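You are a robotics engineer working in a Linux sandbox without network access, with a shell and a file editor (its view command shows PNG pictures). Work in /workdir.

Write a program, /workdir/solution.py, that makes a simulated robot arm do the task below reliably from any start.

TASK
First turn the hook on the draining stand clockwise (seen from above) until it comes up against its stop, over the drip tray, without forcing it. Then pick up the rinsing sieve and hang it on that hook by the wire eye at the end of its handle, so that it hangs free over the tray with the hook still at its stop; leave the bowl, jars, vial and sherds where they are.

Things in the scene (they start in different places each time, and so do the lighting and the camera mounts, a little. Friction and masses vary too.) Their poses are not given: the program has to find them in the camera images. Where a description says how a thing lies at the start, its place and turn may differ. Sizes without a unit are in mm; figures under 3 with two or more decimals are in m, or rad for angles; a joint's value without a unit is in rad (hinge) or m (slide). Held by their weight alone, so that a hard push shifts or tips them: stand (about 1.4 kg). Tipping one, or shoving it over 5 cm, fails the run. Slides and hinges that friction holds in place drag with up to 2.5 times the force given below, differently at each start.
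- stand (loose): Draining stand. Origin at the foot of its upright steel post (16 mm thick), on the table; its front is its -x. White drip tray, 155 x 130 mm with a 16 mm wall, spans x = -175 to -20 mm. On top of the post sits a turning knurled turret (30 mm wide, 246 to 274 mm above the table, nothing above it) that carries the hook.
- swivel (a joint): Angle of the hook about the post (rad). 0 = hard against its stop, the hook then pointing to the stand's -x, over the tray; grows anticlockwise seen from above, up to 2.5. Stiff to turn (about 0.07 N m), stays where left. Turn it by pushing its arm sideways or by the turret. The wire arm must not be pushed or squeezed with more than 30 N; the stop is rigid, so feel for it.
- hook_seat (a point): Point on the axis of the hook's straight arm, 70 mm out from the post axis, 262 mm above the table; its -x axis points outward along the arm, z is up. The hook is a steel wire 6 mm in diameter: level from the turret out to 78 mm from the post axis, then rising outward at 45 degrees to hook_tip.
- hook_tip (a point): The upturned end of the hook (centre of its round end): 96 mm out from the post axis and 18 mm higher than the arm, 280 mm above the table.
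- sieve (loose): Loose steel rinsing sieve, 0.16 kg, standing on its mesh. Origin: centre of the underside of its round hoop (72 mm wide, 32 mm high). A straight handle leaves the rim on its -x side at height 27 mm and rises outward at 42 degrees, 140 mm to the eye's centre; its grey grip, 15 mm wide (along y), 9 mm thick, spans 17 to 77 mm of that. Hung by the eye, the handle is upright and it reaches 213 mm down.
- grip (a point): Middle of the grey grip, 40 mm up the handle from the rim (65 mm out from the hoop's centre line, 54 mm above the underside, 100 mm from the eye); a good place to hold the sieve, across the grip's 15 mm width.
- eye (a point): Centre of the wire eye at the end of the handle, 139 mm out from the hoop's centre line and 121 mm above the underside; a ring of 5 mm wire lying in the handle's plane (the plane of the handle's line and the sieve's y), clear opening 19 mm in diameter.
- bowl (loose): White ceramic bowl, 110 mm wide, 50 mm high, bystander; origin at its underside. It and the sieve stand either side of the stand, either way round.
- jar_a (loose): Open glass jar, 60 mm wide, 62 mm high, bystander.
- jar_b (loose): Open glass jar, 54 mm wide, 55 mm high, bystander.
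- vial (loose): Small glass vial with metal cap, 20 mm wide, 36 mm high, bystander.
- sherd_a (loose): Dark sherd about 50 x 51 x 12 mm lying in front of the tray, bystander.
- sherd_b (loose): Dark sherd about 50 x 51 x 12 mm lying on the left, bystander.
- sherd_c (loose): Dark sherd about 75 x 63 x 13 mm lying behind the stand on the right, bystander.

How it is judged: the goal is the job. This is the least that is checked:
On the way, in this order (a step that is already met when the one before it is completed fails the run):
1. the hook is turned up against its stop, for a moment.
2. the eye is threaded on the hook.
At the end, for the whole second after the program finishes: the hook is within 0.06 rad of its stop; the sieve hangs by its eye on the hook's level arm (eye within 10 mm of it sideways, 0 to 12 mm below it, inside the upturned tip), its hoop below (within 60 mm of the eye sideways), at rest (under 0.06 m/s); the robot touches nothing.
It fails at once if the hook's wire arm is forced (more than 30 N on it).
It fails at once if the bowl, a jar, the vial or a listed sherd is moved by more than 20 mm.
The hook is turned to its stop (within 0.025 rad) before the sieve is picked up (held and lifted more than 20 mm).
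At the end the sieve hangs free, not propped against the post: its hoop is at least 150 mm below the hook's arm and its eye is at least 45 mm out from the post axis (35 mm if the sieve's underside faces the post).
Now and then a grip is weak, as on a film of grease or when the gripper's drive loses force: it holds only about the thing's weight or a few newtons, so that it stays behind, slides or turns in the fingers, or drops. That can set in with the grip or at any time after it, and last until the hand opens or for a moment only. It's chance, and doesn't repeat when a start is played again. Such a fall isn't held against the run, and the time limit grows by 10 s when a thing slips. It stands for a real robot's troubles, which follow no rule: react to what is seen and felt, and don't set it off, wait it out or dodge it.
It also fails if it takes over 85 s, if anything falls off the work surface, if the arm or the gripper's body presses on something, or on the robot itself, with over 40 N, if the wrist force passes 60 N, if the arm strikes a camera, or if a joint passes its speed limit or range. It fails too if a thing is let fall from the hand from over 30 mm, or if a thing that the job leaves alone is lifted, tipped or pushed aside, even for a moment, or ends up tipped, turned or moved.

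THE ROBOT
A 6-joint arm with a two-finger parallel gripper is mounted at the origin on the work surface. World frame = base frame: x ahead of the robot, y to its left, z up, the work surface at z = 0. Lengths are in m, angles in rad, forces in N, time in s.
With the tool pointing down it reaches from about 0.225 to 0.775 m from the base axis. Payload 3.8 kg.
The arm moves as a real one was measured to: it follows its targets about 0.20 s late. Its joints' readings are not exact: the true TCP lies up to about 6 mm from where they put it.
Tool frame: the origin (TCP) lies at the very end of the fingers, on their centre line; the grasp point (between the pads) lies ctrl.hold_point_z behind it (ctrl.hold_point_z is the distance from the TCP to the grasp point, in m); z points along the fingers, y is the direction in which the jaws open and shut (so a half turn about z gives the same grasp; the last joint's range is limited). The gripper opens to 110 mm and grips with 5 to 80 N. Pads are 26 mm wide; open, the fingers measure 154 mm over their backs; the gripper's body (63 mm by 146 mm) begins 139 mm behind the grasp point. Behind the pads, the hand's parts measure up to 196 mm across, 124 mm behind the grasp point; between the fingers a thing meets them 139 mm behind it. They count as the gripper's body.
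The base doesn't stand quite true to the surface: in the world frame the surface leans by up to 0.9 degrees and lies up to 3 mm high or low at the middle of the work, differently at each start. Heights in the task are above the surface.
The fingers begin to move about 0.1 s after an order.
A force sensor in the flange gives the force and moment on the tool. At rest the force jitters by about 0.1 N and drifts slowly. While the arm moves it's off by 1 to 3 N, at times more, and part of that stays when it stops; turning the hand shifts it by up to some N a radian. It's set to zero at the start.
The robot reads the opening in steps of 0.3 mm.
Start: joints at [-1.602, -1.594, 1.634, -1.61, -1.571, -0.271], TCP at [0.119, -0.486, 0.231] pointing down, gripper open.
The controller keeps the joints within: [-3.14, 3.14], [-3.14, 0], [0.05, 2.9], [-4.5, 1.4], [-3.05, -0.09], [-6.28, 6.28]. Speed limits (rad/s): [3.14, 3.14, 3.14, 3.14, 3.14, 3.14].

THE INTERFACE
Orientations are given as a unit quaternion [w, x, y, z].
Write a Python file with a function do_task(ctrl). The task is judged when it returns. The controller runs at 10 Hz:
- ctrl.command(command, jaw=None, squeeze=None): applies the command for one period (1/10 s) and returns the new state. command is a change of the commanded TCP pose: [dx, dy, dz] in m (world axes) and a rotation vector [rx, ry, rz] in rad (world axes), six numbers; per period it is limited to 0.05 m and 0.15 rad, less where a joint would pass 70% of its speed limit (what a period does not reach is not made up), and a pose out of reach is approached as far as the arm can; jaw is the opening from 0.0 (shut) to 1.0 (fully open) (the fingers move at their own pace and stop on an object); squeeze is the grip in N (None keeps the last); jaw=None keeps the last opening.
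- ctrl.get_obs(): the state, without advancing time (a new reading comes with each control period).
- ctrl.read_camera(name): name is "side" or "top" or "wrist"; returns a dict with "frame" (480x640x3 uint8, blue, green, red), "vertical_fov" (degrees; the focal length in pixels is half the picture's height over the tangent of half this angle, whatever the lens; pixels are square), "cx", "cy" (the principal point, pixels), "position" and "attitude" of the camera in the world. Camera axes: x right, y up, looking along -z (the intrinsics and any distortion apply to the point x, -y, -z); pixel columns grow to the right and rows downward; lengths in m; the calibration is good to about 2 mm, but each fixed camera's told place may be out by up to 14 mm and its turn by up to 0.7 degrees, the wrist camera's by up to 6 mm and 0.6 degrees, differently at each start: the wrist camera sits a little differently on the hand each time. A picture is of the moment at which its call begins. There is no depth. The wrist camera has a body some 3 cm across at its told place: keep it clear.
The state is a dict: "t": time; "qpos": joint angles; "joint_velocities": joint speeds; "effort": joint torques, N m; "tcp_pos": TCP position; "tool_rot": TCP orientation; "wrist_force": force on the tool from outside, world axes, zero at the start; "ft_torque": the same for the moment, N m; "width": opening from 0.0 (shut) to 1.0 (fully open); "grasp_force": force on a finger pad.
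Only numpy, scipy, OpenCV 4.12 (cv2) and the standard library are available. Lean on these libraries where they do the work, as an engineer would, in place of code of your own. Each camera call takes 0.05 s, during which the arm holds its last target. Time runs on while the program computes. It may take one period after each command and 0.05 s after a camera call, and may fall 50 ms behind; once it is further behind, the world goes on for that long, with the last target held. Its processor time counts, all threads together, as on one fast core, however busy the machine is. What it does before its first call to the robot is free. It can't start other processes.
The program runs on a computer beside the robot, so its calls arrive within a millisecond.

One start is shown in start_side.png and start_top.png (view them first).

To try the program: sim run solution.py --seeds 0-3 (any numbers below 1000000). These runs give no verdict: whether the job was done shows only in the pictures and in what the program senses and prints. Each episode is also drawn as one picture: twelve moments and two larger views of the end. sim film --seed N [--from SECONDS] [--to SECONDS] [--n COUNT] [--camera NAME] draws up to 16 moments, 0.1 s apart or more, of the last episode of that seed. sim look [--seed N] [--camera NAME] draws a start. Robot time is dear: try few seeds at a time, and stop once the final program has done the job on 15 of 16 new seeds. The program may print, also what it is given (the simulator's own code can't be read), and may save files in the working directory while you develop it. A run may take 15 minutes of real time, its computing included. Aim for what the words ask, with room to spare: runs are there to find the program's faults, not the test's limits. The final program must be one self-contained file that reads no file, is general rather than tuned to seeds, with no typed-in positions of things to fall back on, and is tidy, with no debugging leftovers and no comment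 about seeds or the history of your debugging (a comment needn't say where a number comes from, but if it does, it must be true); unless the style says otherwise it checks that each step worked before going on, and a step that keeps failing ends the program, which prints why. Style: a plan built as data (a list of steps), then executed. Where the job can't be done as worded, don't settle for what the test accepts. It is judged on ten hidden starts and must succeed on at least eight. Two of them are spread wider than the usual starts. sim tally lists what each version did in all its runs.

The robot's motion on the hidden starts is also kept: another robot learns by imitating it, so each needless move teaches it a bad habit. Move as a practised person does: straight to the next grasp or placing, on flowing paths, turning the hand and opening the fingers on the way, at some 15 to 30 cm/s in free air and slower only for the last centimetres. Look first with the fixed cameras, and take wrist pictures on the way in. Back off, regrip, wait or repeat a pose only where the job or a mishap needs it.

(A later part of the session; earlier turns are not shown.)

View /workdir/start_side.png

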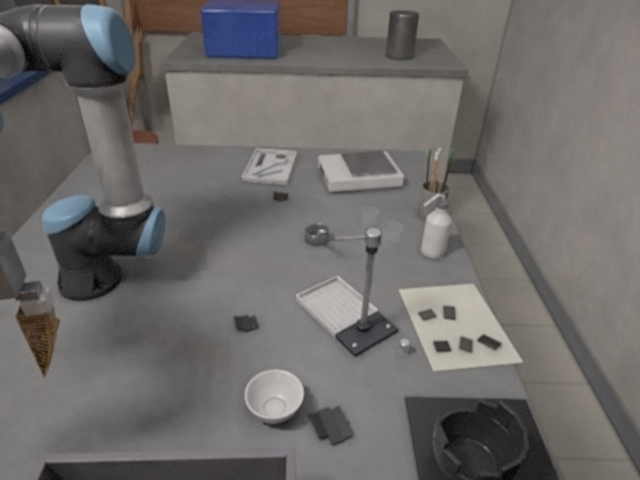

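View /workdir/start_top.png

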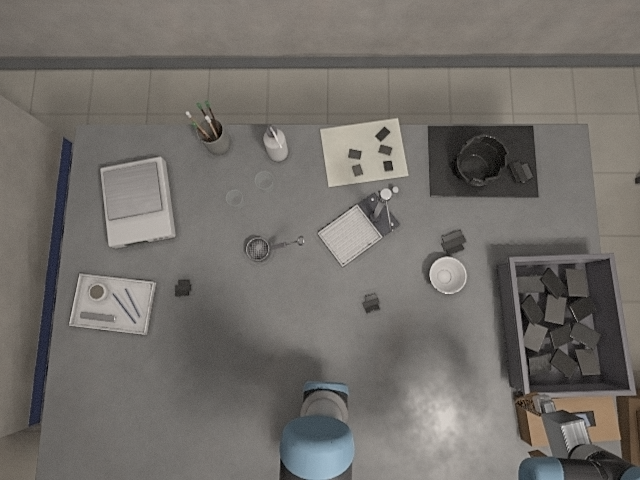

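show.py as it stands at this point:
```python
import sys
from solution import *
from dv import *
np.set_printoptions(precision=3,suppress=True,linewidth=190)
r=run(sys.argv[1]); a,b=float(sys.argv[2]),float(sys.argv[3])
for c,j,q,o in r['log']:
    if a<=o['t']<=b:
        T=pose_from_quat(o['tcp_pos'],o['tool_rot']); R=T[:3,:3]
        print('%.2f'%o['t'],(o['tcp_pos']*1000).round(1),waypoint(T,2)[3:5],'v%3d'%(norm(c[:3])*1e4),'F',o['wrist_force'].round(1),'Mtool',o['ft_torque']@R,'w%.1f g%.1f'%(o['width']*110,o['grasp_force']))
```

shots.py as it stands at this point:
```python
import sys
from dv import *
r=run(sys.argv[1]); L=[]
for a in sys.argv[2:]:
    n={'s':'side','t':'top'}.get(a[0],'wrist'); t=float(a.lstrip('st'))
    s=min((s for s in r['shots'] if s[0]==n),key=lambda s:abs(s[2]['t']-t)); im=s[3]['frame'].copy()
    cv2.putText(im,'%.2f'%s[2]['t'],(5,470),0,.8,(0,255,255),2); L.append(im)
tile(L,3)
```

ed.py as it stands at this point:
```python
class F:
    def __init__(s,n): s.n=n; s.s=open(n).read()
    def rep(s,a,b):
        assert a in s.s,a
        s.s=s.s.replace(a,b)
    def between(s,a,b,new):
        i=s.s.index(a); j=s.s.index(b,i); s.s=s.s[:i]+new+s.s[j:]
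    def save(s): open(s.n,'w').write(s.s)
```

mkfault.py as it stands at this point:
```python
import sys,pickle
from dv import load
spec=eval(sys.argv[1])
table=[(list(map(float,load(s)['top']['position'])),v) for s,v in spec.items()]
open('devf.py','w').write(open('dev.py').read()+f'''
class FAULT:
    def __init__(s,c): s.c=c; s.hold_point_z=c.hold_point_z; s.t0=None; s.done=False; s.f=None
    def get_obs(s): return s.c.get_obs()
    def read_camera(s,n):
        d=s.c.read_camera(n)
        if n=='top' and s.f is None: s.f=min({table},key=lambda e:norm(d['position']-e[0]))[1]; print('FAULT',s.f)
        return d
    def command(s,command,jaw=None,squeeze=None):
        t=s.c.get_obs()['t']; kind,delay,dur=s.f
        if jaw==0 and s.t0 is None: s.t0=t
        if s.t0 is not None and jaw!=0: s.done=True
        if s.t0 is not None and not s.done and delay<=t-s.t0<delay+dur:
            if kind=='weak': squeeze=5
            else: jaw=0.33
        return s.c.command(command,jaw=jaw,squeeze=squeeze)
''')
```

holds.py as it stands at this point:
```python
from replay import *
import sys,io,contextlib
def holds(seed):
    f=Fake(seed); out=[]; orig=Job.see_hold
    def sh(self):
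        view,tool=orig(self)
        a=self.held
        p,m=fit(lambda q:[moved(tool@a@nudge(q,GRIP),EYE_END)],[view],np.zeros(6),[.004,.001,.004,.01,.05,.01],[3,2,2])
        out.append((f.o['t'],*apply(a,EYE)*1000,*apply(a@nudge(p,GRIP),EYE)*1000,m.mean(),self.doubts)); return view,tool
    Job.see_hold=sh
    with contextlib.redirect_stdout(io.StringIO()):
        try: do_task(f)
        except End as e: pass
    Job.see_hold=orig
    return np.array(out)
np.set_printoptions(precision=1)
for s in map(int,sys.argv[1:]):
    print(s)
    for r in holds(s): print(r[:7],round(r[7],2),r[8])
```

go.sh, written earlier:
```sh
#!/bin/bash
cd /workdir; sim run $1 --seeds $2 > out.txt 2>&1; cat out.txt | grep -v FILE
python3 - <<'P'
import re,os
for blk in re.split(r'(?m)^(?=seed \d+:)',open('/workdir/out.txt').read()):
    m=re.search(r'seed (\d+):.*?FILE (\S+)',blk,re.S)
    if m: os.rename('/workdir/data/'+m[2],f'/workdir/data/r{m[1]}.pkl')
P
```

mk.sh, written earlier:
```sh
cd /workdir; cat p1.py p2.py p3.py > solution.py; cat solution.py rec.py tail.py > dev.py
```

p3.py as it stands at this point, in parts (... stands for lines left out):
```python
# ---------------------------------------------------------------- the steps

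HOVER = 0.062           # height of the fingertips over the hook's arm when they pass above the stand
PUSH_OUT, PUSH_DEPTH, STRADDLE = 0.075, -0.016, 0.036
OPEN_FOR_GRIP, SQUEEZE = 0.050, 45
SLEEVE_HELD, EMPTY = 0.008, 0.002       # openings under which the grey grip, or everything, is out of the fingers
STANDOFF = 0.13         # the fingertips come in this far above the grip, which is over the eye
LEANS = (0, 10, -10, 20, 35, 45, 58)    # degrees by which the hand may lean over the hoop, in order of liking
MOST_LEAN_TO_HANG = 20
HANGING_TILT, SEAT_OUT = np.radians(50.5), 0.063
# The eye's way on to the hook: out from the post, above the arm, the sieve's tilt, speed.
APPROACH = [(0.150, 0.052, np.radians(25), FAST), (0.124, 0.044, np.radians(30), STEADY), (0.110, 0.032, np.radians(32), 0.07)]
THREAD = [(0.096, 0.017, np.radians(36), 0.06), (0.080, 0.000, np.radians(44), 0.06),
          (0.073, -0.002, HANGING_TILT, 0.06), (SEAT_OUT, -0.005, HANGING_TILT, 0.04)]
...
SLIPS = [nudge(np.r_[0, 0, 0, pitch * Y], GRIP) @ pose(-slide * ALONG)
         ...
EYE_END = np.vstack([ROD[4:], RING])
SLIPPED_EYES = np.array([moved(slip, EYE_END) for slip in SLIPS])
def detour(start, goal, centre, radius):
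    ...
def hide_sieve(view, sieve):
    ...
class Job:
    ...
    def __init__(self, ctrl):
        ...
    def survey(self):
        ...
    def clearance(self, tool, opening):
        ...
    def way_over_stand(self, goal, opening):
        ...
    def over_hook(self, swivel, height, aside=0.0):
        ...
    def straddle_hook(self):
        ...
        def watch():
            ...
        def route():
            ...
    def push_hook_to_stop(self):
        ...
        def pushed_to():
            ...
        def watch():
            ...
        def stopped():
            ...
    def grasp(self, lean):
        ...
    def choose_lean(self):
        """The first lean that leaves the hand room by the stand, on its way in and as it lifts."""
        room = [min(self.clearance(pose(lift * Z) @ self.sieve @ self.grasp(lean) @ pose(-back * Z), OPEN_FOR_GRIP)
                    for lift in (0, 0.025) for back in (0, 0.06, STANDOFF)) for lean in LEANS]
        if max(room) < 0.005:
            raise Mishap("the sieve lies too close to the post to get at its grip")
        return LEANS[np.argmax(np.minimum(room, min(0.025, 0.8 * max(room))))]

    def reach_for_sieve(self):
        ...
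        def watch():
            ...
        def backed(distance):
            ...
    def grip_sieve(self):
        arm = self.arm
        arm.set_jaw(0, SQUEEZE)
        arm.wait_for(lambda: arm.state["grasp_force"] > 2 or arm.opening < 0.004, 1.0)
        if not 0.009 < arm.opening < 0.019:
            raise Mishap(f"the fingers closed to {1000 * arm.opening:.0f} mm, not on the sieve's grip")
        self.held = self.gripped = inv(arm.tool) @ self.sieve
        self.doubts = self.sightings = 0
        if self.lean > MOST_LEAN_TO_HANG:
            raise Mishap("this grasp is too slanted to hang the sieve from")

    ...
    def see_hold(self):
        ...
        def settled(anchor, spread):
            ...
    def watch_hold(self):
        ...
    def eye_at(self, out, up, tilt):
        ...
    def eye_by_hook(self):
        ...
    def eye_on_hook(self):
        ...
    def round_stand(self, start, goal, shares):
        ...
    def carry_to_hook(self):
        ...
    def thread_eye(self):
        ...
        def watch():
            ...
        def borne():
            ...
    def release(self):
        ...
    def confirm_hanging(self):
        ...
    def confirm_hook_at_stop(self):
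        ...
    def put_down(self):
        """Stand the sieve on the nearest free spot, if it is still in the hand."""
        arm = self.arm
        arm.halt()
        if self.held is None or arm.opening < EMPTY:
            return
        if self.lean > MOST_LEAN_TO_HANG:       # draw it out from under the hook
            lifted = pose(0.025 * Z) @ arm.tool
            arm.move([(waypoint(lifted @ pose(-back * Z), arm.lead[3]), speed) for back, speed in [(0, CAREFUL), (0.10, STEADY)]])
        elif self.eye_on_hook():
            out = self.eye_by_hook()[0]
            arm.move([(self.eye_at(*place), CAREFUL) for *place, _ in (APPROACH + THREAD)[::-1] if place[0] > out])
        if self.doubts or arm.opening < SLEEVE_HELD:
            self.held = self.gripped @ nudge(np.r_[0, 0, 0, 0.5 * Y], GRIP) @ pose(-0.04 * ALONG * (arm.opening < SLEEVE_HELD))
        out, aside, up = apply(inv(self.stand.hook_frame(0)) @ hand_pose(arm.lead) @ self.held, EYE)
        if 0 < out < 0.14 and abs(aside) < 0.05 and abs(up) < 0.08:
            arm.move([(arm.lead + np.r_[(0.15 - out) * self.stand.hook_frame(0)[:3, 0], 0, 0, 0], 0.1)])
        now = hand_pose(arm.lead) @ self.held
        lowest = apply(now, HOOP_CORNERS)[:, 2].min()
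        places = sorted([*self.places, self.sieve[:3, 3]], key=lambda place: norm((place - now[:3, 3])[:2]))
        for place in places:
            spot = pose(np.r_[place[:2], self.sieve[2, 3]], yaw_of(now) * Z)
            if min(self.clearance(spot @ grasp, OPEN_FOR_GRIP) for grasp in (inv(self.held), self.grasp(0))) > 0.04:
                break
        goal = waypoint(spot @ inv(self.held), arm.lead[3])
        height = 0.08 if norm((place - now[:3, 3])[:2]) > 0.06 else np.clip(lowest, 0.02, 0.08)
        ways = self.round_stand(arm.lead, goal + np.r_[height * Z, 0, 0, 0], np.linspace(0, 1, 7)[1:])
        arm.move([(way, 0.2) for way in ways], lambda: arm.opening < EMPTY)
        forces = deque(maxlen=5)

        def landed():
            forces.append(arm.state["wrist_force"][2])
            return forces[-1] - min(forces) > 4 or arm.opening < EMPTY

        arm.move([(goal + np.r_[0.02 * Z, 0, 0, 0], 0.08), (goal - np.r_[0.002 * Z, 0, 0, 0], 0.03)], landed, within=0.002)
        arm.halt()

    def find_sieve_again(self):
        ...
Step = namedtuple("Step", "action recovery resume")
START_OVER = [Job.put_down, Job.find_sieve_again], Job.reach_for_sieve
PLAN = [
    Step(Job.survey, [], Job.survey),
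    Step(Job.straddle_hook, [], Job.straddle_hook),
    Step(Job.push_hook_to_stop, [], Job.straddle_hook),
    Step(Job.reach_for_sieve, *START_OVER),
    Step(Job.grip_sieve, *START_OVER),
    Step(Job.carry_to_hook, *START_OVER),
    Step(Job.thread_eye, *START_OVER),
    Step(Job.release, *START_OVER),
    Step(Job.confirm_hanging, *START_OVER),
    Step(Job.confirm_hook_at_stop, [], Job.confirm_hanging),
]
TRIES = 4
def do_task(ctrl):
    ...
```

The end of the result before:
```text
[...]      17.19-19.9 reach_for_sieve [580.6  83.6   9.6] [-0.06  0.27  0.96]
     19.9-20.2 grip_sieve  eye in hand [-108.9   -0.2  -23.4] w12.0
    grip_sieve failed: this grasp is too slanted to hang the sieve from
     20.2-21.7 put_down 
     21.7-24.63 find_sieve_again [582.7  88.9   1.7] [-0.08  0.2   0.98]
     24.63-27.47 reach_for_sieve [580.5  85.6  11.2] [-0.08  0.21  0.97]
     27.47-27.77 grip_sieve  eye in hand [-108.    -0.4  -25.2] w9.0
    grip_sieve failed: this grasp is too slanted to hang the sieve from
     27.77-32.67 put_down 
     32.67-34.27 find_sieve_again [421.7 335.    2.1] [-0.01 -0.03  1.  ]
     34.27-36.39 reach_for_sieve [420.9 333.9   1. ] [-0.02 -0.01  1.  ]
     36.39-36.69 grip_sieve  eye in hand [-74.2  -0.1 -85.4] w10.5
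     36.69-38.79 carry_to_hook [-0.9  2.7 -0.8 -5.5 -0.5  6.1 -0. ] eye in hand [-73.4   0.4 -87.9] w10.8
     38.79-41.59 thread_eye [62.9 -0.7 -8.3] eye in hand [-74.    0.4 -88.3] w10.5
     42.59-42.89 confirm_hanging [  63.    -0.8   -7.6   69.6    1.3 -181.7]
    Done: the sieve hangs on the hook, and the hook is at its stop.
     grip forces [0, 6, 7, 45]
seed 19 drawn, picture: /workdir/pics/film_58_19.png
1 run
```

```bash
cd /workdir && python3 show.py 19 19.3 22.0; python3 show.py 19 27.3 33;  python3 shots.py 19 17.1 18.5 19.3 24.6 26.5 34.2 36.0 37.5 40
```

View /workdir/m.png

```text
19.40 [585.1  73.1  96.7] [1.846 0.838] v144 F [ 0.   0.1 -0.7] Mtool [-0.038  1.919 -0.018] w49.9 g0.0
19.50 [587.3  63.8  89.1] [1.845 0.843] v119 F [ 0.6  0.2 -0.9] Mtool [-0.045  1.943 -0.012] w49.9 g0.0
19.65 [589.9  51.4  78.6] [1.845 0.858] v 78 F [ 0.3  0.2 -1.8] Mtool [-0.039  1.984 -0.01 ] w49.9 g0.0
19.75 [591.1  45.5  73.5] [1.843 0.869] v 53 F [ 0.1 -0.4 -0.6] Mtool [-0.052  1.985 -0.005] w49.9 g0.0
19.90 [592.5  39.   67.8] [1.841 0.885] v 22 F [ 0.8  0.2 -0.8] Mtool [-0.058  2.043 -0.024] w49.9 g0.0
20.00 [593.   36.6  65.7] [1.839 0.892] v  2 F [ 0.2 -0.2 -1.3] Mtool [-0.092  2.067 -0.011] w49.9 g0.0
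20.10 [593.4  35.4  64.8] [1.837 0.896] v  6 F [-0.2  0.5 -2.9] Mtool [-0.096  2.072  0.002] w24.1 g0.0
20.20 [593.5  35.1  64.7] [1.836 0.896] v  6 F [-0.4  2.3 -1.8] Mtool [ 0.113  2.355 -0.032] w12.0 g45.0
20.30 [593.5  35.2  65. ] [1.836 0.894] v  4 F [-0.2  1.  -2.8] Mtool [-0.076  2.438 -0.008] w12.0 g45.0
20.40 [593.4  35.2  65.5] [1.836 0.894] v 24 F [ 0.3  0.8 -2.3] Mtool [-0.047  2.247 -0.008] w13.2 g7.2
20.50 [593.4  35.1  66.9] [1.836 0.895] v 37 F [ 0.7  0.5 -2.7] Mtool [-0.043  2.238 -0.023] w13.5 g5.8
20.60 [593.4  35.1  69.5] [1.837 0.895] v 49 F [-0.2  0.6 -2.5] Mtool [-0.059  2.237 -0.   ] w13.8 g5.7
20.70 [593.4  35.1  73.3] [1.837 0.896] v 50 F [-0.1  0.1 -2.9] Mtool [-0.09   2.233 -0.016] w13.8 g5.7
20.80 [593.4  35.2  77.9] [1.837 0.896] v 65 F [ 0.3  0.3 -2.5] Mtool [-0.122  2.184 -0.008] w13.8 g5.7
20.90 [593.1  36.5  83.2] [1.836 0.896] v 87 F [ 1.2 -0.  -1.9] Mtool [-0.083  2.12  -0.01 ] w13.8 g5.7
21.00 [592.4  39.8  89.2] [1.836 0.896] v113 F [-0.2 -0.9 -3.3] Mtool [-0.078  2.102 -0.006] w12.3 g5.7
21.10 [591.1  45.5  96.2] [1.836 0.896] v139 F [ 0.8 -0.7 -1.5] Mtool [-0.067  2.039 -0.016] w2.4 g0.0
21.20 [589.4  53.7 104.1] [1.836 0.896] v140 F [-0.1  0.6 -1.6] Mtool [-0.056  2.027  0.001] w0.6 g0.0
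21.30 [587.2  63.4 112.5] [1.836 0.896] v140 F [ 0.6 -0.8 -2.1] Mtool [-0.091  2.042 -0.009] w0.6 g0.0
21.40 [584.9  73.7 121.1] [1.836 0.896] v139 F [ 0.1 -1.1 -1. ] Mtool [-0.072  2.061 -0.02 ] w0.6 g0.0
21.50 [582.5  84.2 129.7] [1.836 0.896] v109 F [ 0.6 -0.1 -1.6] Mtool [-0.064  2.056 -0.018] w0.6 g0.0
21.60 [580.2  93.8 137.5] [1.836 0.895] v116 F [ 0.1 -0.5 -1.9] Mtool [-0.084  2.04   0.012] w0.6 g0.0
21.70 [577.1 103.2 143.8] [1.836 0.89 ] v 70 F [ 1.   0.6 -2.1] Mtool [-0.104  2.078 -0.008] w0.6 g0.0
21.80 [573.7 110.7 148.1] [1.836 0.88 ] v  0 F [-0.3  0.5 -1.9] Mtool [-0.06   2.031 -0.004] w0.6 g0.0
21.90 [571.5 114.6 150.4] [1.836 0.873] v  0 F [ 0.7  0.  -1.3] Mtool [-0.059  2.019 -0.017] w26.2 g0.0
22.00 [570.4 116.2 151.2] [1.836 0.87 ] v  0 F [ 0.9 -0.7 -1.6] Mtool [-0.066  2.036 -0.005] w61.3 g0.0
27.32 [592.5  38.3  67.8] [1.841 0.792] v 24 F [ 0.   0.3 -1.5] Mtool [-0.014  1.888  0.007] w49.9 g0.0
27.47 [593.3  34.6  64.4] [1.84  0.797] v  4 F [ 1.  -0.2 -1.2] Mtool [-0.058  1.877 -0.027] w49.9 g0.0
27.57 [593.6  33.8  63.7] [1.839 0.804] v  7 F [ 1.1  0.6 -1.9] Mtool [-0.032  1.871 -0.021] w49.9 g0.0
27.67 [593.7  33.6  63.7] [1.836 0.815] v  3 F [ 0.5  1.  -1.5] Mtool [-0.017  1.925 -0.001] w24.1 g0.0
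27.77 [593.9  33.8  63.9] [1.834 0.825] v  3 F [ 0.  -0.4 -1. ] Mtool [ 0.111  1.825 -0.053] w9.0 g45.0
27.87 [594.   34.   64.2] [1.832 0.831] v  8 F [ 0.  -0.9 -1. ] Mtool [ 0.032  1.714 -0.001] w9.0 g45.0
27.97 [593.8  34.   64.6] [1.833 0.829] v 24 F [ 0.4  0.8 -2.1] Mtool [-0.009  2.3   -0.013] w9.0 g45.0
28.07 [593.8  34.   66. ] [1.834 0.826] v 37 F [ 0.   0.9 -2.8] Mtool [-0.003  2.312 -0.014] w9.0 g45.0
28.17 [593.8  33.9  68.6] [1.834 0.825] v 49 F [ 0.4 -0.1 -3.5] Mtool [-0.001  2.301 -0.015] w9.0 g45.0
28.27 [593.8  33.9  72.4] [1.835 0.825] v 50 F [ 0.1  0.3 -3.9] Mtool [-0.001  2.317  0.001] w9.0 g45.0
28.37 [593.7  34.   76.9] [1.835 0.824] v 66 F [ 0.4 -0.4 -3.5] Mtool [-0.003  2.303  0.006] w9.0 g45.0
28.47 [593.4  35.1  82.3] [1.835 0.824] v 88 F [ 1.1 -0.3 -3.6] Mtool [-0.006  2.273 -0.016] w9.0 g45.0
28.57 [592.5  38.2  88.6] [1.835 0.824] v113 F [ 0.5 -0.  -3.6] Mtool [-0.001  2.257 -0.014] w9.0 g45.0
28.67 [591.1  43.5  95.9] [1.835 0.824] v140 F [ 0.7 -1.2 -3.2] Mtool [-0.015  2.273 -0.006] w9.0 g45.0
28.77 [589.1  51.2 104.4] [1.835 0.824] v139 F [ 0.8 -0.6 -3.3] Mtool [-0.002  2.285 -0.011] w9.0 g45.0
28.87 [586.6  60.2 113.4] [1.835 0.824] v140 F [ 0.7  0.5 -3.2] Mtool [-0.016  2.281 -0.007] w9.0 g45.0
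28.97 [584.   69.8 122.8] [1.835 0.824] v140 F [ 1.2 -1.  -2.8] Mtool [-0.022  2.296 -0.016] w9.0 g45.0
29.07 [581.3  79.4 132.1] [1.835 0.824] v109 F [ 0.5  0.6 -2.6] Mtool [-0.013  2.293 -0.011] w9.0 g45.0
29.17 [578.7  88.4 140.6] [1.835 0.824] v 94 F [ 0.4  2.4 -6.8] Mtool [-0.131  3.622 -0.046] w9.0 g45.0
29.27 [576.1  96.9 146.9] [1.835 0.823] v 83 F [ 0.3  1.8 -8.4] Mtool [-0.142  3.895 -0.045] w9.0 g45.0
29.37 [573.9 104.7 151.6] [1.835 0.823] v 78 F [ 0.9 -0.6 -6.7] Mtool [-0.067  3.079 -0.033] w9.0 g45.0
29.47 [572.  112.3 154.5] [1.835 0.824] v100 F [ 1.5 -0.8 -4.4] Mtool [-0.16   2.716 -0.068] w9.0 g45.0
29.57 [569.8 120.8 155.8] [1.834 0.824] v100 F [ 0.5 -0.2 -3. ] Mtool [-0.042  2.297 -0.017] w9.0 g45.0
29.67 [567.4 130.  156.3] [1.835 0.824] v100 F [ 0.3  0.  -2.9] Mtool [-0.003  2.36  -0.013] w9.0 g45.0
29.77 [565.  139.5 156.4] [1.835 0.824] v100 F [ 0.8 -0.6 -3.5] Mtool [-0.018  2.268 -0.002] w9.0 g45.0
29.87 [562.5 149.  156.5] [1.835 0.824] v 75 F [-0.1 -0.3 -3.5] Mtool [-0.024  2.332 -0.002] w9.0 g45.0
29.97 [560.2 157.7 156.5] [1.835 0.824] v 95 F [ 0.3 -0.5 -3.9] Mtool [-0.049  2.298 -0.007] w9.0 g45.0
30.07 [556.6 166.  156.1] [1.835 0.82 ] v121 F [ 1.1 -0.2 -2.8] Mtool [-0.097  2.263 -0.014] w9.0 g45.0
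30.17 [550.9 174.5 155. ] [1.835 0.812] v150 F [ 1.5 -0.2 -3.6] Mtool [-0.1    2.239 -0.006] w9.0 g45.0
30.27 [542.4 183.9 153.2] [1.836 0.797] v199 F [ 1.6  0.5 -3.6] Mtool [-0.115  2.175 -0.016] w9.0 g45.0
30.37 [530.9 194.9 150.7] [1.838 0.775] v199 F [ 0.8  0.3 -3.1] Mtool [-0.078  2.147  0.003] w9.0 g45.0
30.47 [517.5 207.2 147.8] [1.84 0.75] v200 F [ 0.6  0.1 -3.4] Mtool [-0.048  2.106 -0.001] w9.0 g45.0
30.57 [503.3 220.  144.7] [1.842 0.723] v200 F [ 0.1 -0.3 -3. ] Mtool [-0.045  2.057  0.   ] w9.0 g45.0
30.67 [488.7 232.9 141.5] [1.844 0.695] v199 F [ 0.3 -0.7 -3.2] Mtool [-0.043  1.994  0.004] w9.0 g45.0
30.77 [474.2 245.9 138.4] [1.846 0.668] v154 F [ 0.1 -0.5 -3.5] Mtool [-0.03   1.975  0.008] w9.0 g45.0
30.87 [461.  257.5 135.4] [1.848 0.643] v109 F [ 0.3  0.1 -2.8] Mtool [-0.005  1.933 -0.006] w9.0 g45.0
30.97 [450.6 266.7 132.3] [1.849 0.623] v 72 F [-1.1 -0.5 -2.8] Mtool [0.01  1.883 0.004] w9.0 g45.0
31.07 [443.4 272.9 128.3] [1.85 0.61] v 60 F [ 0.2  1.3 -3.1] Mtool [ 0.014  1.833 -0.011] w9.0 g45.0
31.17 [439.6 276.2 123.2] [1.851 0.603] v 80 F [ 0.1  0.6 -2.5] Mtool [-0.033  1.783 -0.009] w9.0 g45.0
31.27 [438.  277.6 116.7] [1.851 0.6  ] v 79 F [-0.2  0.8 -2.4] Mtool [-0.063  1.764  0.004] w9.0 g45.0
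31.37 [437.4 278.1 109.3] [1.851 0.599] v 79 F [ 0.1  0.2 -3.1] Mtool [-0.082  1.756  0.005] w9.0 g45.0
31.47 [437.2 278.3 101.5] [1.851 0.598] v 79 F [-0.1  0.4 -3.4] Mtool [-0.093  1.73   0.011] w9.0 g45.0
31.57 [437.1 278.4  93.6] [1.851 0.598] v 73 F [ 0.3  0.1 -3. ] Mtool [-0.091  1.743  0.004] w9.0 g45.0
31.67 [437.  278.4  86. ] [1.851 0.598] v 61 F [ 0.4  1.2 -2.9] Mtool [-0.094  1.751  0.003] w9.0 g45.0
31.77 [437.  278.4  79. ] [1.851 0.598] v 48 F [-0.5  0.6 -2.9] Mtool [-0.089  1.745  0.01 ] w9.0 g45.0
31.87 [436.9 278.4  73.1] [1.851 0.598] v 36 F [ 0.1  0.9 -2.9] Mtool [-0.073  1.757  0.001] w9.0 g45.0
31.97 [437.  278.4  68.4] [1.851 0.598] v 30 F [ 1.   0.5 -2.5] Mtool [-0.078  1.755 -0.009] w9.0 g45.0
32.07 [436.9 278.3  64.6] [1.851 0.598] v 30 F [ 0.5  1.2 -3.1] Mtool [-0.096  1.741  0.005] w9.0 g45.0
32.17 [436.9 278.4  61.3] [1.851 0.598] v 30 F [ 0.6  0.1 -2.9] Mtool [-0.075  1.745  0.004] w9.0 g45.0
32.27 [436.9 278.3  58.2] [1.851 0.598] v 28 F [ 0.2  0.3 -2.5] Mtool [-0.084  1.743  0.006] w9.0 g45.0
32.37 [436.9 278.3  55.2] [1.851 0.598] v 21 F [-0.2  0.1 -2.6] Mtool [-0.101  1.742  0.007] w9.0 g45.0
32.47 [436.9 278.3  52.7] [1.851 0.598] v 13 F [-0.6 -0.2 -2.1] Mtool [-0.087  1.753  0.02 ] w9.0 g45.0
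32.57 [436.9 278.3  50.7] [1.851 0.598] v  6 F [-0.4  0.2 -3.3] Mtool [-0.064  1.755  0.019] w9.0 g45.0
32.67 [436.9 278.3  49.4] [1.851 0.598] v  0 F [-0.6  0.4 -3. ] Mtool [-0.091  1.744 -0.006] w9.0 g45.0
32.77 [436.9 278.3  48.8] [1.851 0.598] v  8 F [-0.   0.5 -2.7] Mtool [-0.098  1.754 -0.013] w9.0 g45.0
32.87 [437.  278.3  49. ] [1.851 0.598] v  0 F [-0.2  0.5 -0.9] Mtool [-0.057  1.47   0.006] w34.9 g0.0
32.97 [436.9 278.3  49.3] [1.851 0.598] v  0 F [-0.1  0.7 -1. ] Mtool [-0.065  1.471 -0.004] w64.3 g0.0
```

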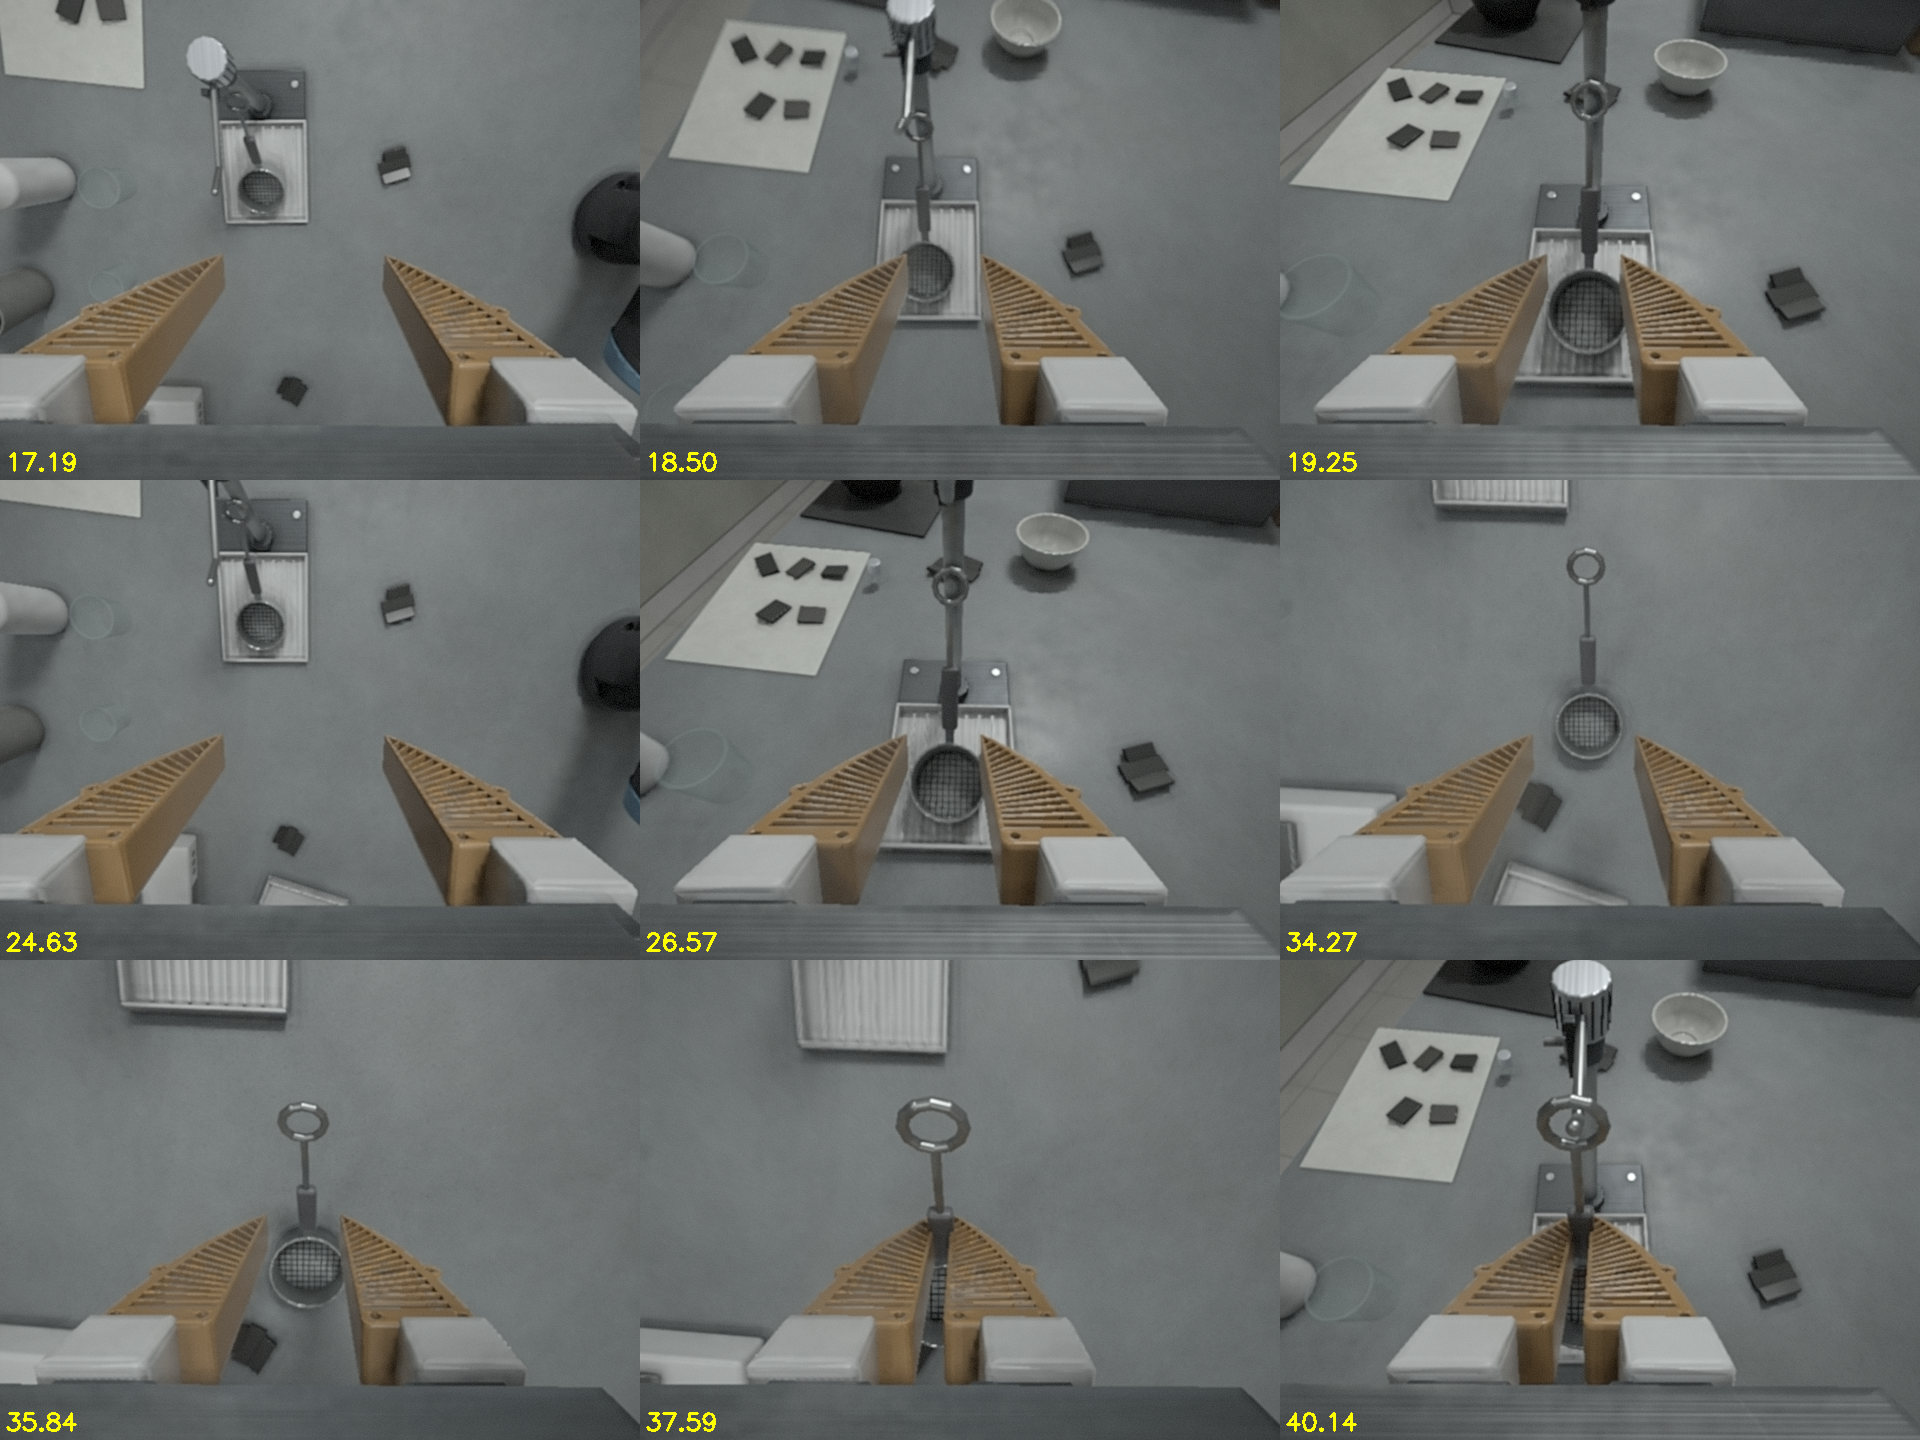

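```bash
cd /workdir && python3 - <<'P'
from ed import F
f=F('p3.py')
f.between("            lifted = pose(0.025 * Z)","        elif self.eye_on_hook():","""            lifted, back = arm.lead + np.r_[0.03 * Z, 0, 0, 0], -arm.tool[:2, 2]
            arm.move([(lifted, CAREFUL), (lifted + np.r_[0.13 * back / norm(back), 0.015, 0, 0, 0], STEADY)], lambda: arm.opening < EMPTY)
""")
f.rep("for lift in (0, 0.025)","for lift in (0, 0.03)")
f.rep("SLEEVE_HELD, EMPTY = 0.008","SLEEVE_HELD, EMPTY = 0.007")
f.rep("if not 0.009 < arm.opening < 0.019","if not SLEEVE_HELD < arm.opening < 0.019")
f.save()
P
sh mk.sh; python3 mkfault.py "{17:('drop',3.2,0.3),18:('drop',3.4,0.3),20:('drop',2.9,0.3)}"; ./go.sh devf.py 17-18;  ./go.sh devf.py 20
```

```text
seed 17: ran (32.97 s, 0.62 s of it while the program computed)
  peaks (forces smoothed over 0.04 s; joint_speed as a share of its limit): {'wrist_N': 4.57, 'joint_speed': 0.44}
  printed:
    FAULT ('drop', 3.2, 0.3)
     0.0-3.98 straddle_hook [  20.6    5.5    3.2    5.9    7.4   18.8 1159.6]
     3.98-6.58 push_hook_to_stop [0. 0. 0. 0. 0. 0. 0.]
     6.58-9.57 reach_for_sieve [447.6 304.8   4.1] [-0. -0.  1.]
     9.57-9.88 grip_sieve  eye in hand [-74.3  -0.  -85.5] w12.3
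     9.88-12.18 carry_to_hook [-1.3  1.7 -0.7 -5.6 -0.7 -2.6 -0. ] eye in hand [-73.9   0.1 -88.5] w12.3
     12.18-13.43 thread_eye [ 70.5   0.7 -23.6] eye in hand [-68.   -1.2 -49.9] w0.6
    thread_eye failed: the sieve's grip has slid out of the fingers
     13.43-13.43 put_down 
     13.43-15.47 find_sieve_again [636.4  15.5  -0.5] [-0.15  0.21  0.97]
     15.47-18.21 reach_for_sieve [632.2  14.9  17.5] [-0.13  0.23  0.96]
     18.21-18.56 grip_sieve  eye in hand [-108.2   -0.3  -22.3] w12.0
    grip_sieve failed: this grasp is too slanted to hang the sieve from
     18.56-21.96 put_down 
     21.96-23.46 find_sieve_again [523.7 156.    3.5] [-0.02 -0.02  1.  ]
     23.46-25.37 reach_for_sieve [522.3 155.9   3.7] [-0.01 -0.01  1.  ]
     25.37-25.67 grip_sieve  eye in hand [-74.2  -0.  -85.4] w12.3
     25.67-27.57 carry_to_hook [-0.5  1.9 -0.1 -5.3  3.2 -0.8 -0. ] eye in hand [-73.9   0.1 -87. ] w12.3
     27.57-30.17 thread_eye [63.1 -0.7 -7.3] eye in hand [-74.1   0.1 -87.3] w12.3
     31.17-31.62 confirm_hanging [  64.7   -0.4   -5.6   67.     2.  -179.8]
    Done: the sieve hangs on the hook, and the hook is at its stop.
     grip forces [0, 45]
seed 18: ran (35.83 s, 1.13 s of it while the program computed)
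  peaks (forces smoothed over 0.04 s; joint_speed as a share of its limit): {'wrist_N': 6.45, 'joint_speed': 0.47}
  printed:
    FAULT ('drop', 3.4, 0.3)
     0.0-3.77 straddle_hook [   8.1   -9.4    2.6   14.    -3.9   16.5 2064.8]
     3.77-7.17 push_hook_to_stop [0. 0. 0. 0. 0. 0. 0.]
     7.17-10.28 reach_for_sieve [443.  293.8  -1. ] [-0. -0.  1.]
     10.28-10.57 grip_sieve  eye in hand [-74.3  -0.  -85.4] w12.3
     10.57-13.28 carry_to_hook [-0.1  1.6  0.2 -2.4  0.7  3.5 -0. ] eye in hand [-73.8   0.3 -92.2] w12.3
     13.28-14.28 thread_eye [94.8 -0.8 16.1] eye in hand [-73.8   0.3 -92.2] w3.9
    thread_eye failed: the sieve's grip has slid out of the fingers
     14.28-14.82 put_down 
     14.82-17.48 find_sieve_again [496.2  37.   -5.8] [-0.07 -0.06  1.  ]
     17.48-20.21 reach_for_sieve [499.9  32.6   9.7] [-0.05  0.04  1.  ]
     20.21-20.51 grip_sieve  eye in hand [-109.1    0.    -4. ] w11.7
    grip_sieve failed: this grasp is too slanted to hang the sieve from
     20.51-23.91 put_down 
     23.91-25.61 find_sieve_again [421.6 176.4  -0.1] [-0.  0.  1.]
     25.61-27.88 reach_for_sieve [420.3 179.2  -3.6] [ 0.01 -0.01  1.  ]
     27.88-28.18 grip_sieve  eye in hand [-74.3  -0.1 -85.6] w12.3
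     28.18-30.18 carry_to_hook [-0.3  1.6 -0.  -2.6  1.7  4.6 -0. ] eye in hand [-74.    0.2 -96.2] w12.3
     30.18-32.88 thread_eye [63.2 -0.7 -7.6] eye in hand [-73.9   0.3 -95.8] w12.3
     33.88-34.48 confirm_hanging [  63.2   -0.8   -6.7   66.3    2.2 -180.9]
    Done: the sieve hangs on the hook, and the hook is at its stop.
     grip forces [0, 45]
seed 17 drawn, picture: /workdir/pics/film_60_17.png
seed 18 drawn, picture: /workdir/pics/film_60_18.png
2 run
seed 20: ran (32.06 s, 0.76 s of it while the program computed)
  peaks (forces smoothed over 0.04 s; joint_speed as a share of its limit): {'wrist_N': 5.59, 'joint_speed': 0.45}
  printed:
    FAULT ('drop', 2.9, 0.3)
     0.0-3.53 straddle_hook [ -11.1    0.5    5.4   -4.1  -15.7  -22.2 1395.3]
     3.53-6.43 push_hook_to_stop [0. 0. 0. 0. 0. 0. 0.]
     6.43-9.48 reach_for_sieve [418.9 261.7  -1.3] [-0.01 -0.    1.  ]
     9.48-9.78 grip_sieve  eye in hand [-74.3   0.  -85.4] w12.3
     9.78-12.18 carry_to_hook [ 0.6  2.1 -0.3 -5.9  3.4  0.5 -0. ] eye in hand [-67.4   0.2 -93.1] w10.8
     12.18-12.68 thread_eye [109.3  -0.7   2.5] eye in hand [-53.7   0.1 -70.2] w30.7
    thread_eye failed: the sieve has slipped too far in the fingers
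     12.68-13.43 put_down 
     13.43-14.63 find_sieve_again [558.7 -14.4  14. ] [ 0.14 -0.19  0.97]
     14.63-17.17 reach_for_sieve [561.4 -22.7  10.7] [-0.01 -0.03  1.  ]
     17.17-17.47 grip_sieve  eye in hand [-105.    0.   20.] w8.7
    grip_sieve failed: this grasp is too slanted to hang the sieve from
     17.47-20.77 put_down 
     20.77-22.57 find_sieve_again [482.1 100.2   0.3] [0.04 0.01 1.  ]
     22.57-24.71 reach_for_sieve [482.4  97.7   1.3] [-0.    0.02  1.  ]
     24.71-25.01 grip_sieve  eye in hand [-74.3   0.  -85.6] w10.5
     25.01-26.91 carry_to_hook [ 0.3  2.3 -0.2 -6.   2.5  3.4 -0. ] eye in hand [-64.9   0.3 -92.4] w10.8
     26.91-29.41 thread_eye [63.4 -0.7 -6.8] eye in hand [-65.3   0.4 -92.2] w10.8
     30.41-30.71 confirm_hanging [  61.6   -0.6   -9.    71.1   -0.3 -182.9]
    Done: the sieve hangs on the hook, and the hook is at its stop.
     grip forces [0, 45]
seed 20 drawn, picture: /workdir/pics/film_61_20.png
1 run
```

View /workdir/pics/film_61_20.png

```bash
cd /workdir && python3 holds.py 18 20 2>&1 | head -80; python3 show.py 20 9.5 11; sim tally | tail -5
```

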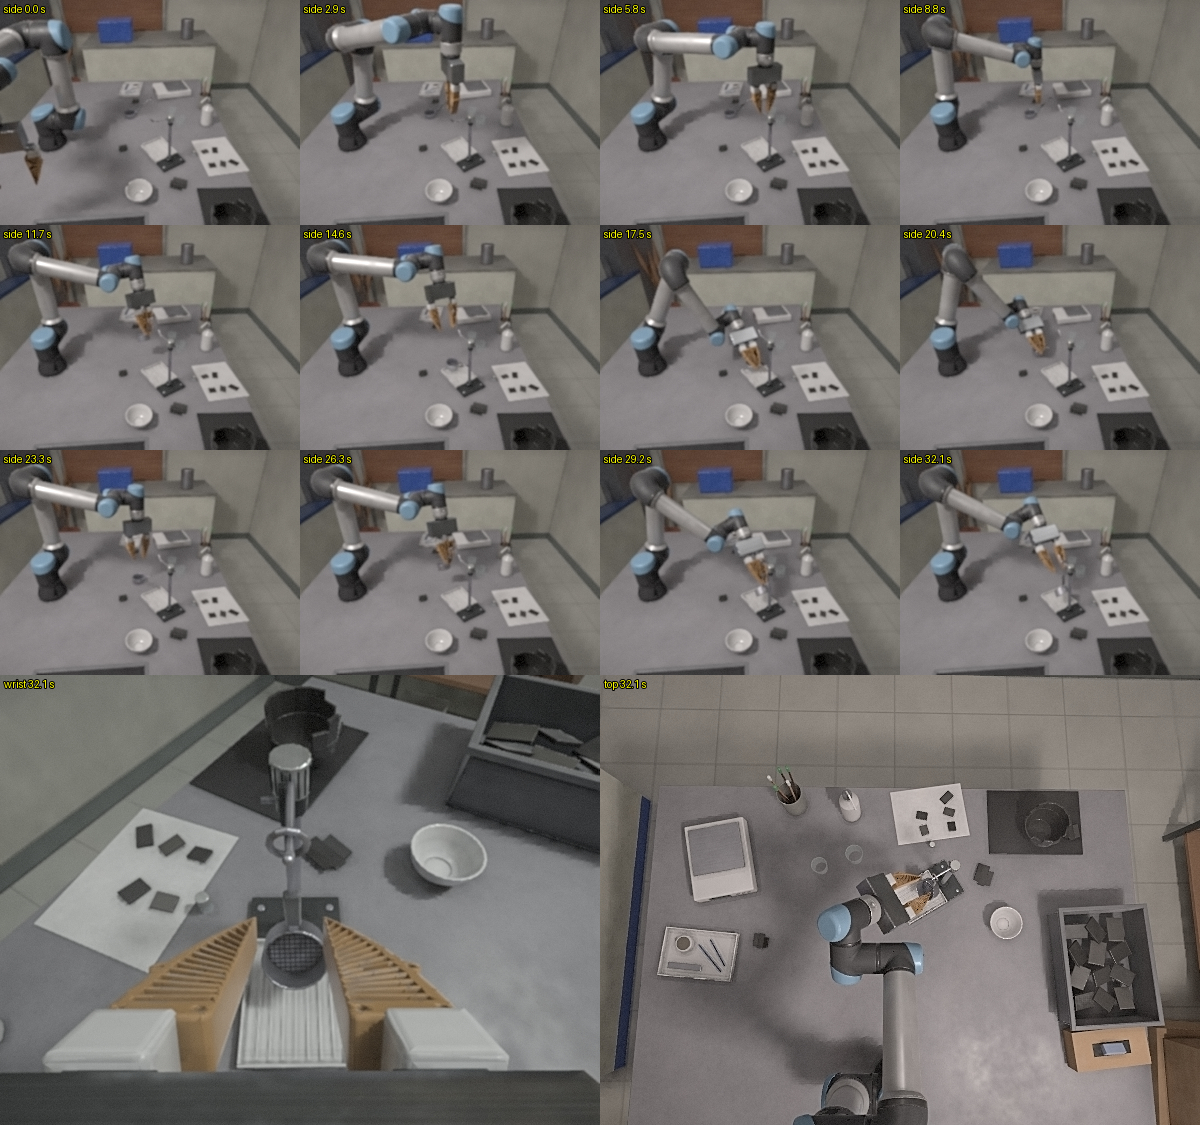

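```text
18
[ 10.9 -74.1   0.3 -92.3 -74.1   0.2 -92.6] 0.77 0.0
[ 11.2 -74.1   0.3 -92.3 -74.1   0.2 -92.7] 0.87 0.0
[ 11.6 -73.8   0.2 -92.6 -73.7   0.2 -92.7] 0.92 0.0
[ 11.9 -73.6   0.2 -92.7 -73.7   0.2 -92.6] 0.92 0.0
[ 12.3 -73.6   0.3 -92.6 -73.6   0.4 -91.9] 0.88 0.0
[ 12.6 -73.7   0.3 -92.4 -73.7   0.3 -92. ] 0.91 0.0
[ 12.8 -73.7   0.3 -92.3 -73.7   0.3 -91.9] 0.98 0.0
[ 13.  -73.8   0.3 -92.3 -73.8   0.3 -92.4] 0.9 0.0
[ 13.3 -73.8   0.3 -92.2 -73.8   0.3 -92.1] 0.83 0.0
[ 13.5 -73.7   0.3 -92.2 -73.7   0.3 -91.5] 0.64 0.0
[ 13.8 -73.8   0.3 -92.2 -73.8   0.3 -92.7] 0.76 0.0
[ 14.1 -73.8   0.3 -92.2 -73.8  -0.  -92.1] 0.28 1.0
[ 14.3 -73.8   0.3 -92.2 -73.6   0.2 -93. ] 0.22 2.0
[ 28.3 -74.1   0.5 -85.8 -74.2   0.1 -91.2] 0.78 0.0
[ 28.6 -73.9   0.7 -86.1 -73.9   0.7 -86.8] 0.68 0.0
[ 29.  -73.9   0.6 -86.1 -73.8   0.4 -87.9] 0.54 0.0
[ 29.3 -73.8   0.6 -86.2 -73.7   0.4 -93.6] 0.9 0.0
[ 29.7 -73.9   0.2 -96.3 -73.9   0.2 -96.1] 0.98 0.0
[ 29.9 -73.9   0.1 -96.1 -73.9   0.1 -95.5] 0.83 0.0
[ 30.2 -74.    0.2 -96.2 -74.    0.3 -97.2] 0.79 0.0
[ 30.4 -73.9   0.3 -96.2 -73.9   0.3 -96.3] 0.77 0.0
[ 30.7 -73.9   0.2 -96.2 -73.9   0.2 -96. ] 0.63 0.0
[ 30.8 -73.9   0.2 -96.3 -73.9   0.1 -96.5] 0.78 0.0
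[ 31.2 -73.9   0.3 -96.2 -73.9   0.3 -95.6] 0.88 0.0
[ 31.5 -73.8   0.3 -96.  -73.8   0.4 -94.9] 0.84 0.0
[ 31.9 -73.9   0.2 -95.9 -73.9   0.2 -95.7] 0.83 0.0
[ 32.2 -73.9   0.3 -95.8 -73.8   0.3 -95.2] 0.81 0.0
20
[ 10.1 -70.    0.2 -89.4 -70.    0.2 -90. ] 0.91 0.0
[ 10.4 -67.1   0.2 -93.4 -67.1   0.2 -93.4] 0.97 0.0
[ 10.8 -67.1   0.2 -93.3 -67.1   0.2 -93.3] 0.98 0.0
[ 11.1 -67.2   0.2 -93.3 -67.2   0.1 -93.4] 0.98 0.0
[ 11.5 -67.4   0.2 -93.2 -67.4   0.1 -93.9] 0.88 0.0
[ 11.9 -67.5   0.1 -93.2 -67.5   0.1 -93.4] 0.87 0.0
[ 12.2 -67.4   0.2 -93.1 -67.4   0.2 -92.5] 0.9 0.0
[ 12.4 -67.4   0.2 -93.  -67.4   0.2 -92.3] 0.82 0.0
[ 12.7 -53.7   0.1 -70.2 -53.7   0.1 -69.9] 0.83 0.0
[ 25.1 -74.4   0.8 -85.7 -74.4   0.8 -86.8] 0.92 0.0
[ 25.5 -72.9   0.7 -87.1 -72.9   0.7 -87.3] 0.94 0.0
[ 25.8 -73.    0.7 -87.  -73.    0.7 -87.2] 0.98 0.0
[ 26.2 -73.2   0.7 -86.9 -73.2   0.7 -87.2] 0.99 0.0
[ 26.5 -65.    0.2 -92.4 -65.    0.3 -92.8] 0.99 0.0
[ 26.8 -64.9   0.3 -92.4 -65.    0.3 -92.5] 0.91 0.0
[ 27.  -64.9   0.3 -92.5 -64.9   0.2 -93.3] 0.79 0.0
[ 27.3 -64.9   0.3 -92.5 -65.1   0.3 -92.4] 0.78 0.0
[ 27.6 -64.9   0.2 -92.5 -65.    0.3 -92.5] 0.77 0.0
[ 28.  -65.1   0.4 -92.3 -65.1   0.4 -92.1] 0.7 0.0
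[ 28.3 -65.2   0.4 -92.2 -65.2   0.4 -92.3] 0.81 0.0
[ 28.7 -65.3   0.4 -92.2 -65.4   0.3 -92.9] 0.86 0.0
9.58 [482.  272.9  36.5] [3.315 0.011] v  0 F [-4.5 -6.4  0.5] Mtool [ 0.026  0.062 -0.073] w49.9 g0.0
9.68 [482.1 272.9  35.3] [3.316 0.011] v  0 F [-4.4 -6.9  0.4] Mtool [ 0.049  0.064 -0.068] w24.1 g0.0
9.78 [482.2 272.9  35. ] [3.316 0.012] v  0 F [-5.3 -7.   3.3] Mtool [ 0.093  0.315 -0.079] w12.3 g45.0
9.88 [482.2 272.9  35.1] [3.316 0.012] v 40 F [-5.8 -7.1  1.7] Mtool [ 0.069  0.468 -0.077] w12.3 g45.0
9.98 [481.9 272.8  36.6] [3.316 0.011] v 80 F [-5.2 -7.  -1.9] Mtool [ 0.053  0.125 -0.073] w10.8 g45.0
10.08 [481.9 272.8  41.5] [3.316 0.011] v123 F [-5.3 -6.8 -2.5] Mtool [ 0.04   0.125 -0.089] w10.8 g45.0
10.23 [482.3 272.2  53.6] [3.313 0.011] v186 F [-4.5 -6.9 -2.7] Mtool [-0.003 -0.034 -0.076] w10.8 g45.0
10.33 [482.8 269.8  65. ] [3.3   0.011] v212 F [-4.5 -6.5 -2.3] Mtool [-0.076 -0.022 -0.078] w10.8 g45.0
10.43 [484.5 264.   80.6] [3.27  0.011] v237 F [-5.2 -5.4 -1.5] Mtool [-0.111 -0.011 -0.085] w10.8 g45.0
10.58 [488.5 249.3 103.7] [3.194 0.012] v264 F [-4.7 -5.6 -1. ] Mtool [-0.111 -0.01  -0.058] w10.8 g45.0
10.68 [491.8 235.4 116.3] [3.123 0.012] v269 F [-4.9 -4.  -1.6] Mtool [-0.13   0.018 -0.073] w10.8 g45.0
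10.78 [496.7 216.1 128.3] [3.024 0.012] v275 F [-4.5 -3.3 -1.5] Mtool [-0.058  0.007 -0.05 ] w10.8 g45.0
10.93 [504.2 185.2 141.8] [2.867 0.014] v269 F [-4.4 -3.1 -1.8] Mtool [ 0.006 -0.03  -0.042] w10.8 g45.0
version 9, devf.py: 3 runs, on seeds 21-23; peak wrist force 5 N, highest fall 100 mm, largest shift of a thing to be left alone 0 mm
version 10, devf.py: 4 runs, on seeds 17-20; peak wrist force 6 N, highest fall 55 mm, largest shift of a thing to be left alone 0 mm
version 11, devf.py: 2 runs, on seeds 17,19; peak wrist force 7 N, highest fall 58 mm, largest shift of a thing to be left alone 0 mm
version 12, devf.py: 3 runs, on seeds 17-18,20; peak wrist force 6 N, highest fall 55 mm, largest shift of a thing to be left alone 0 mm
The program as it stands hasn't run.
```

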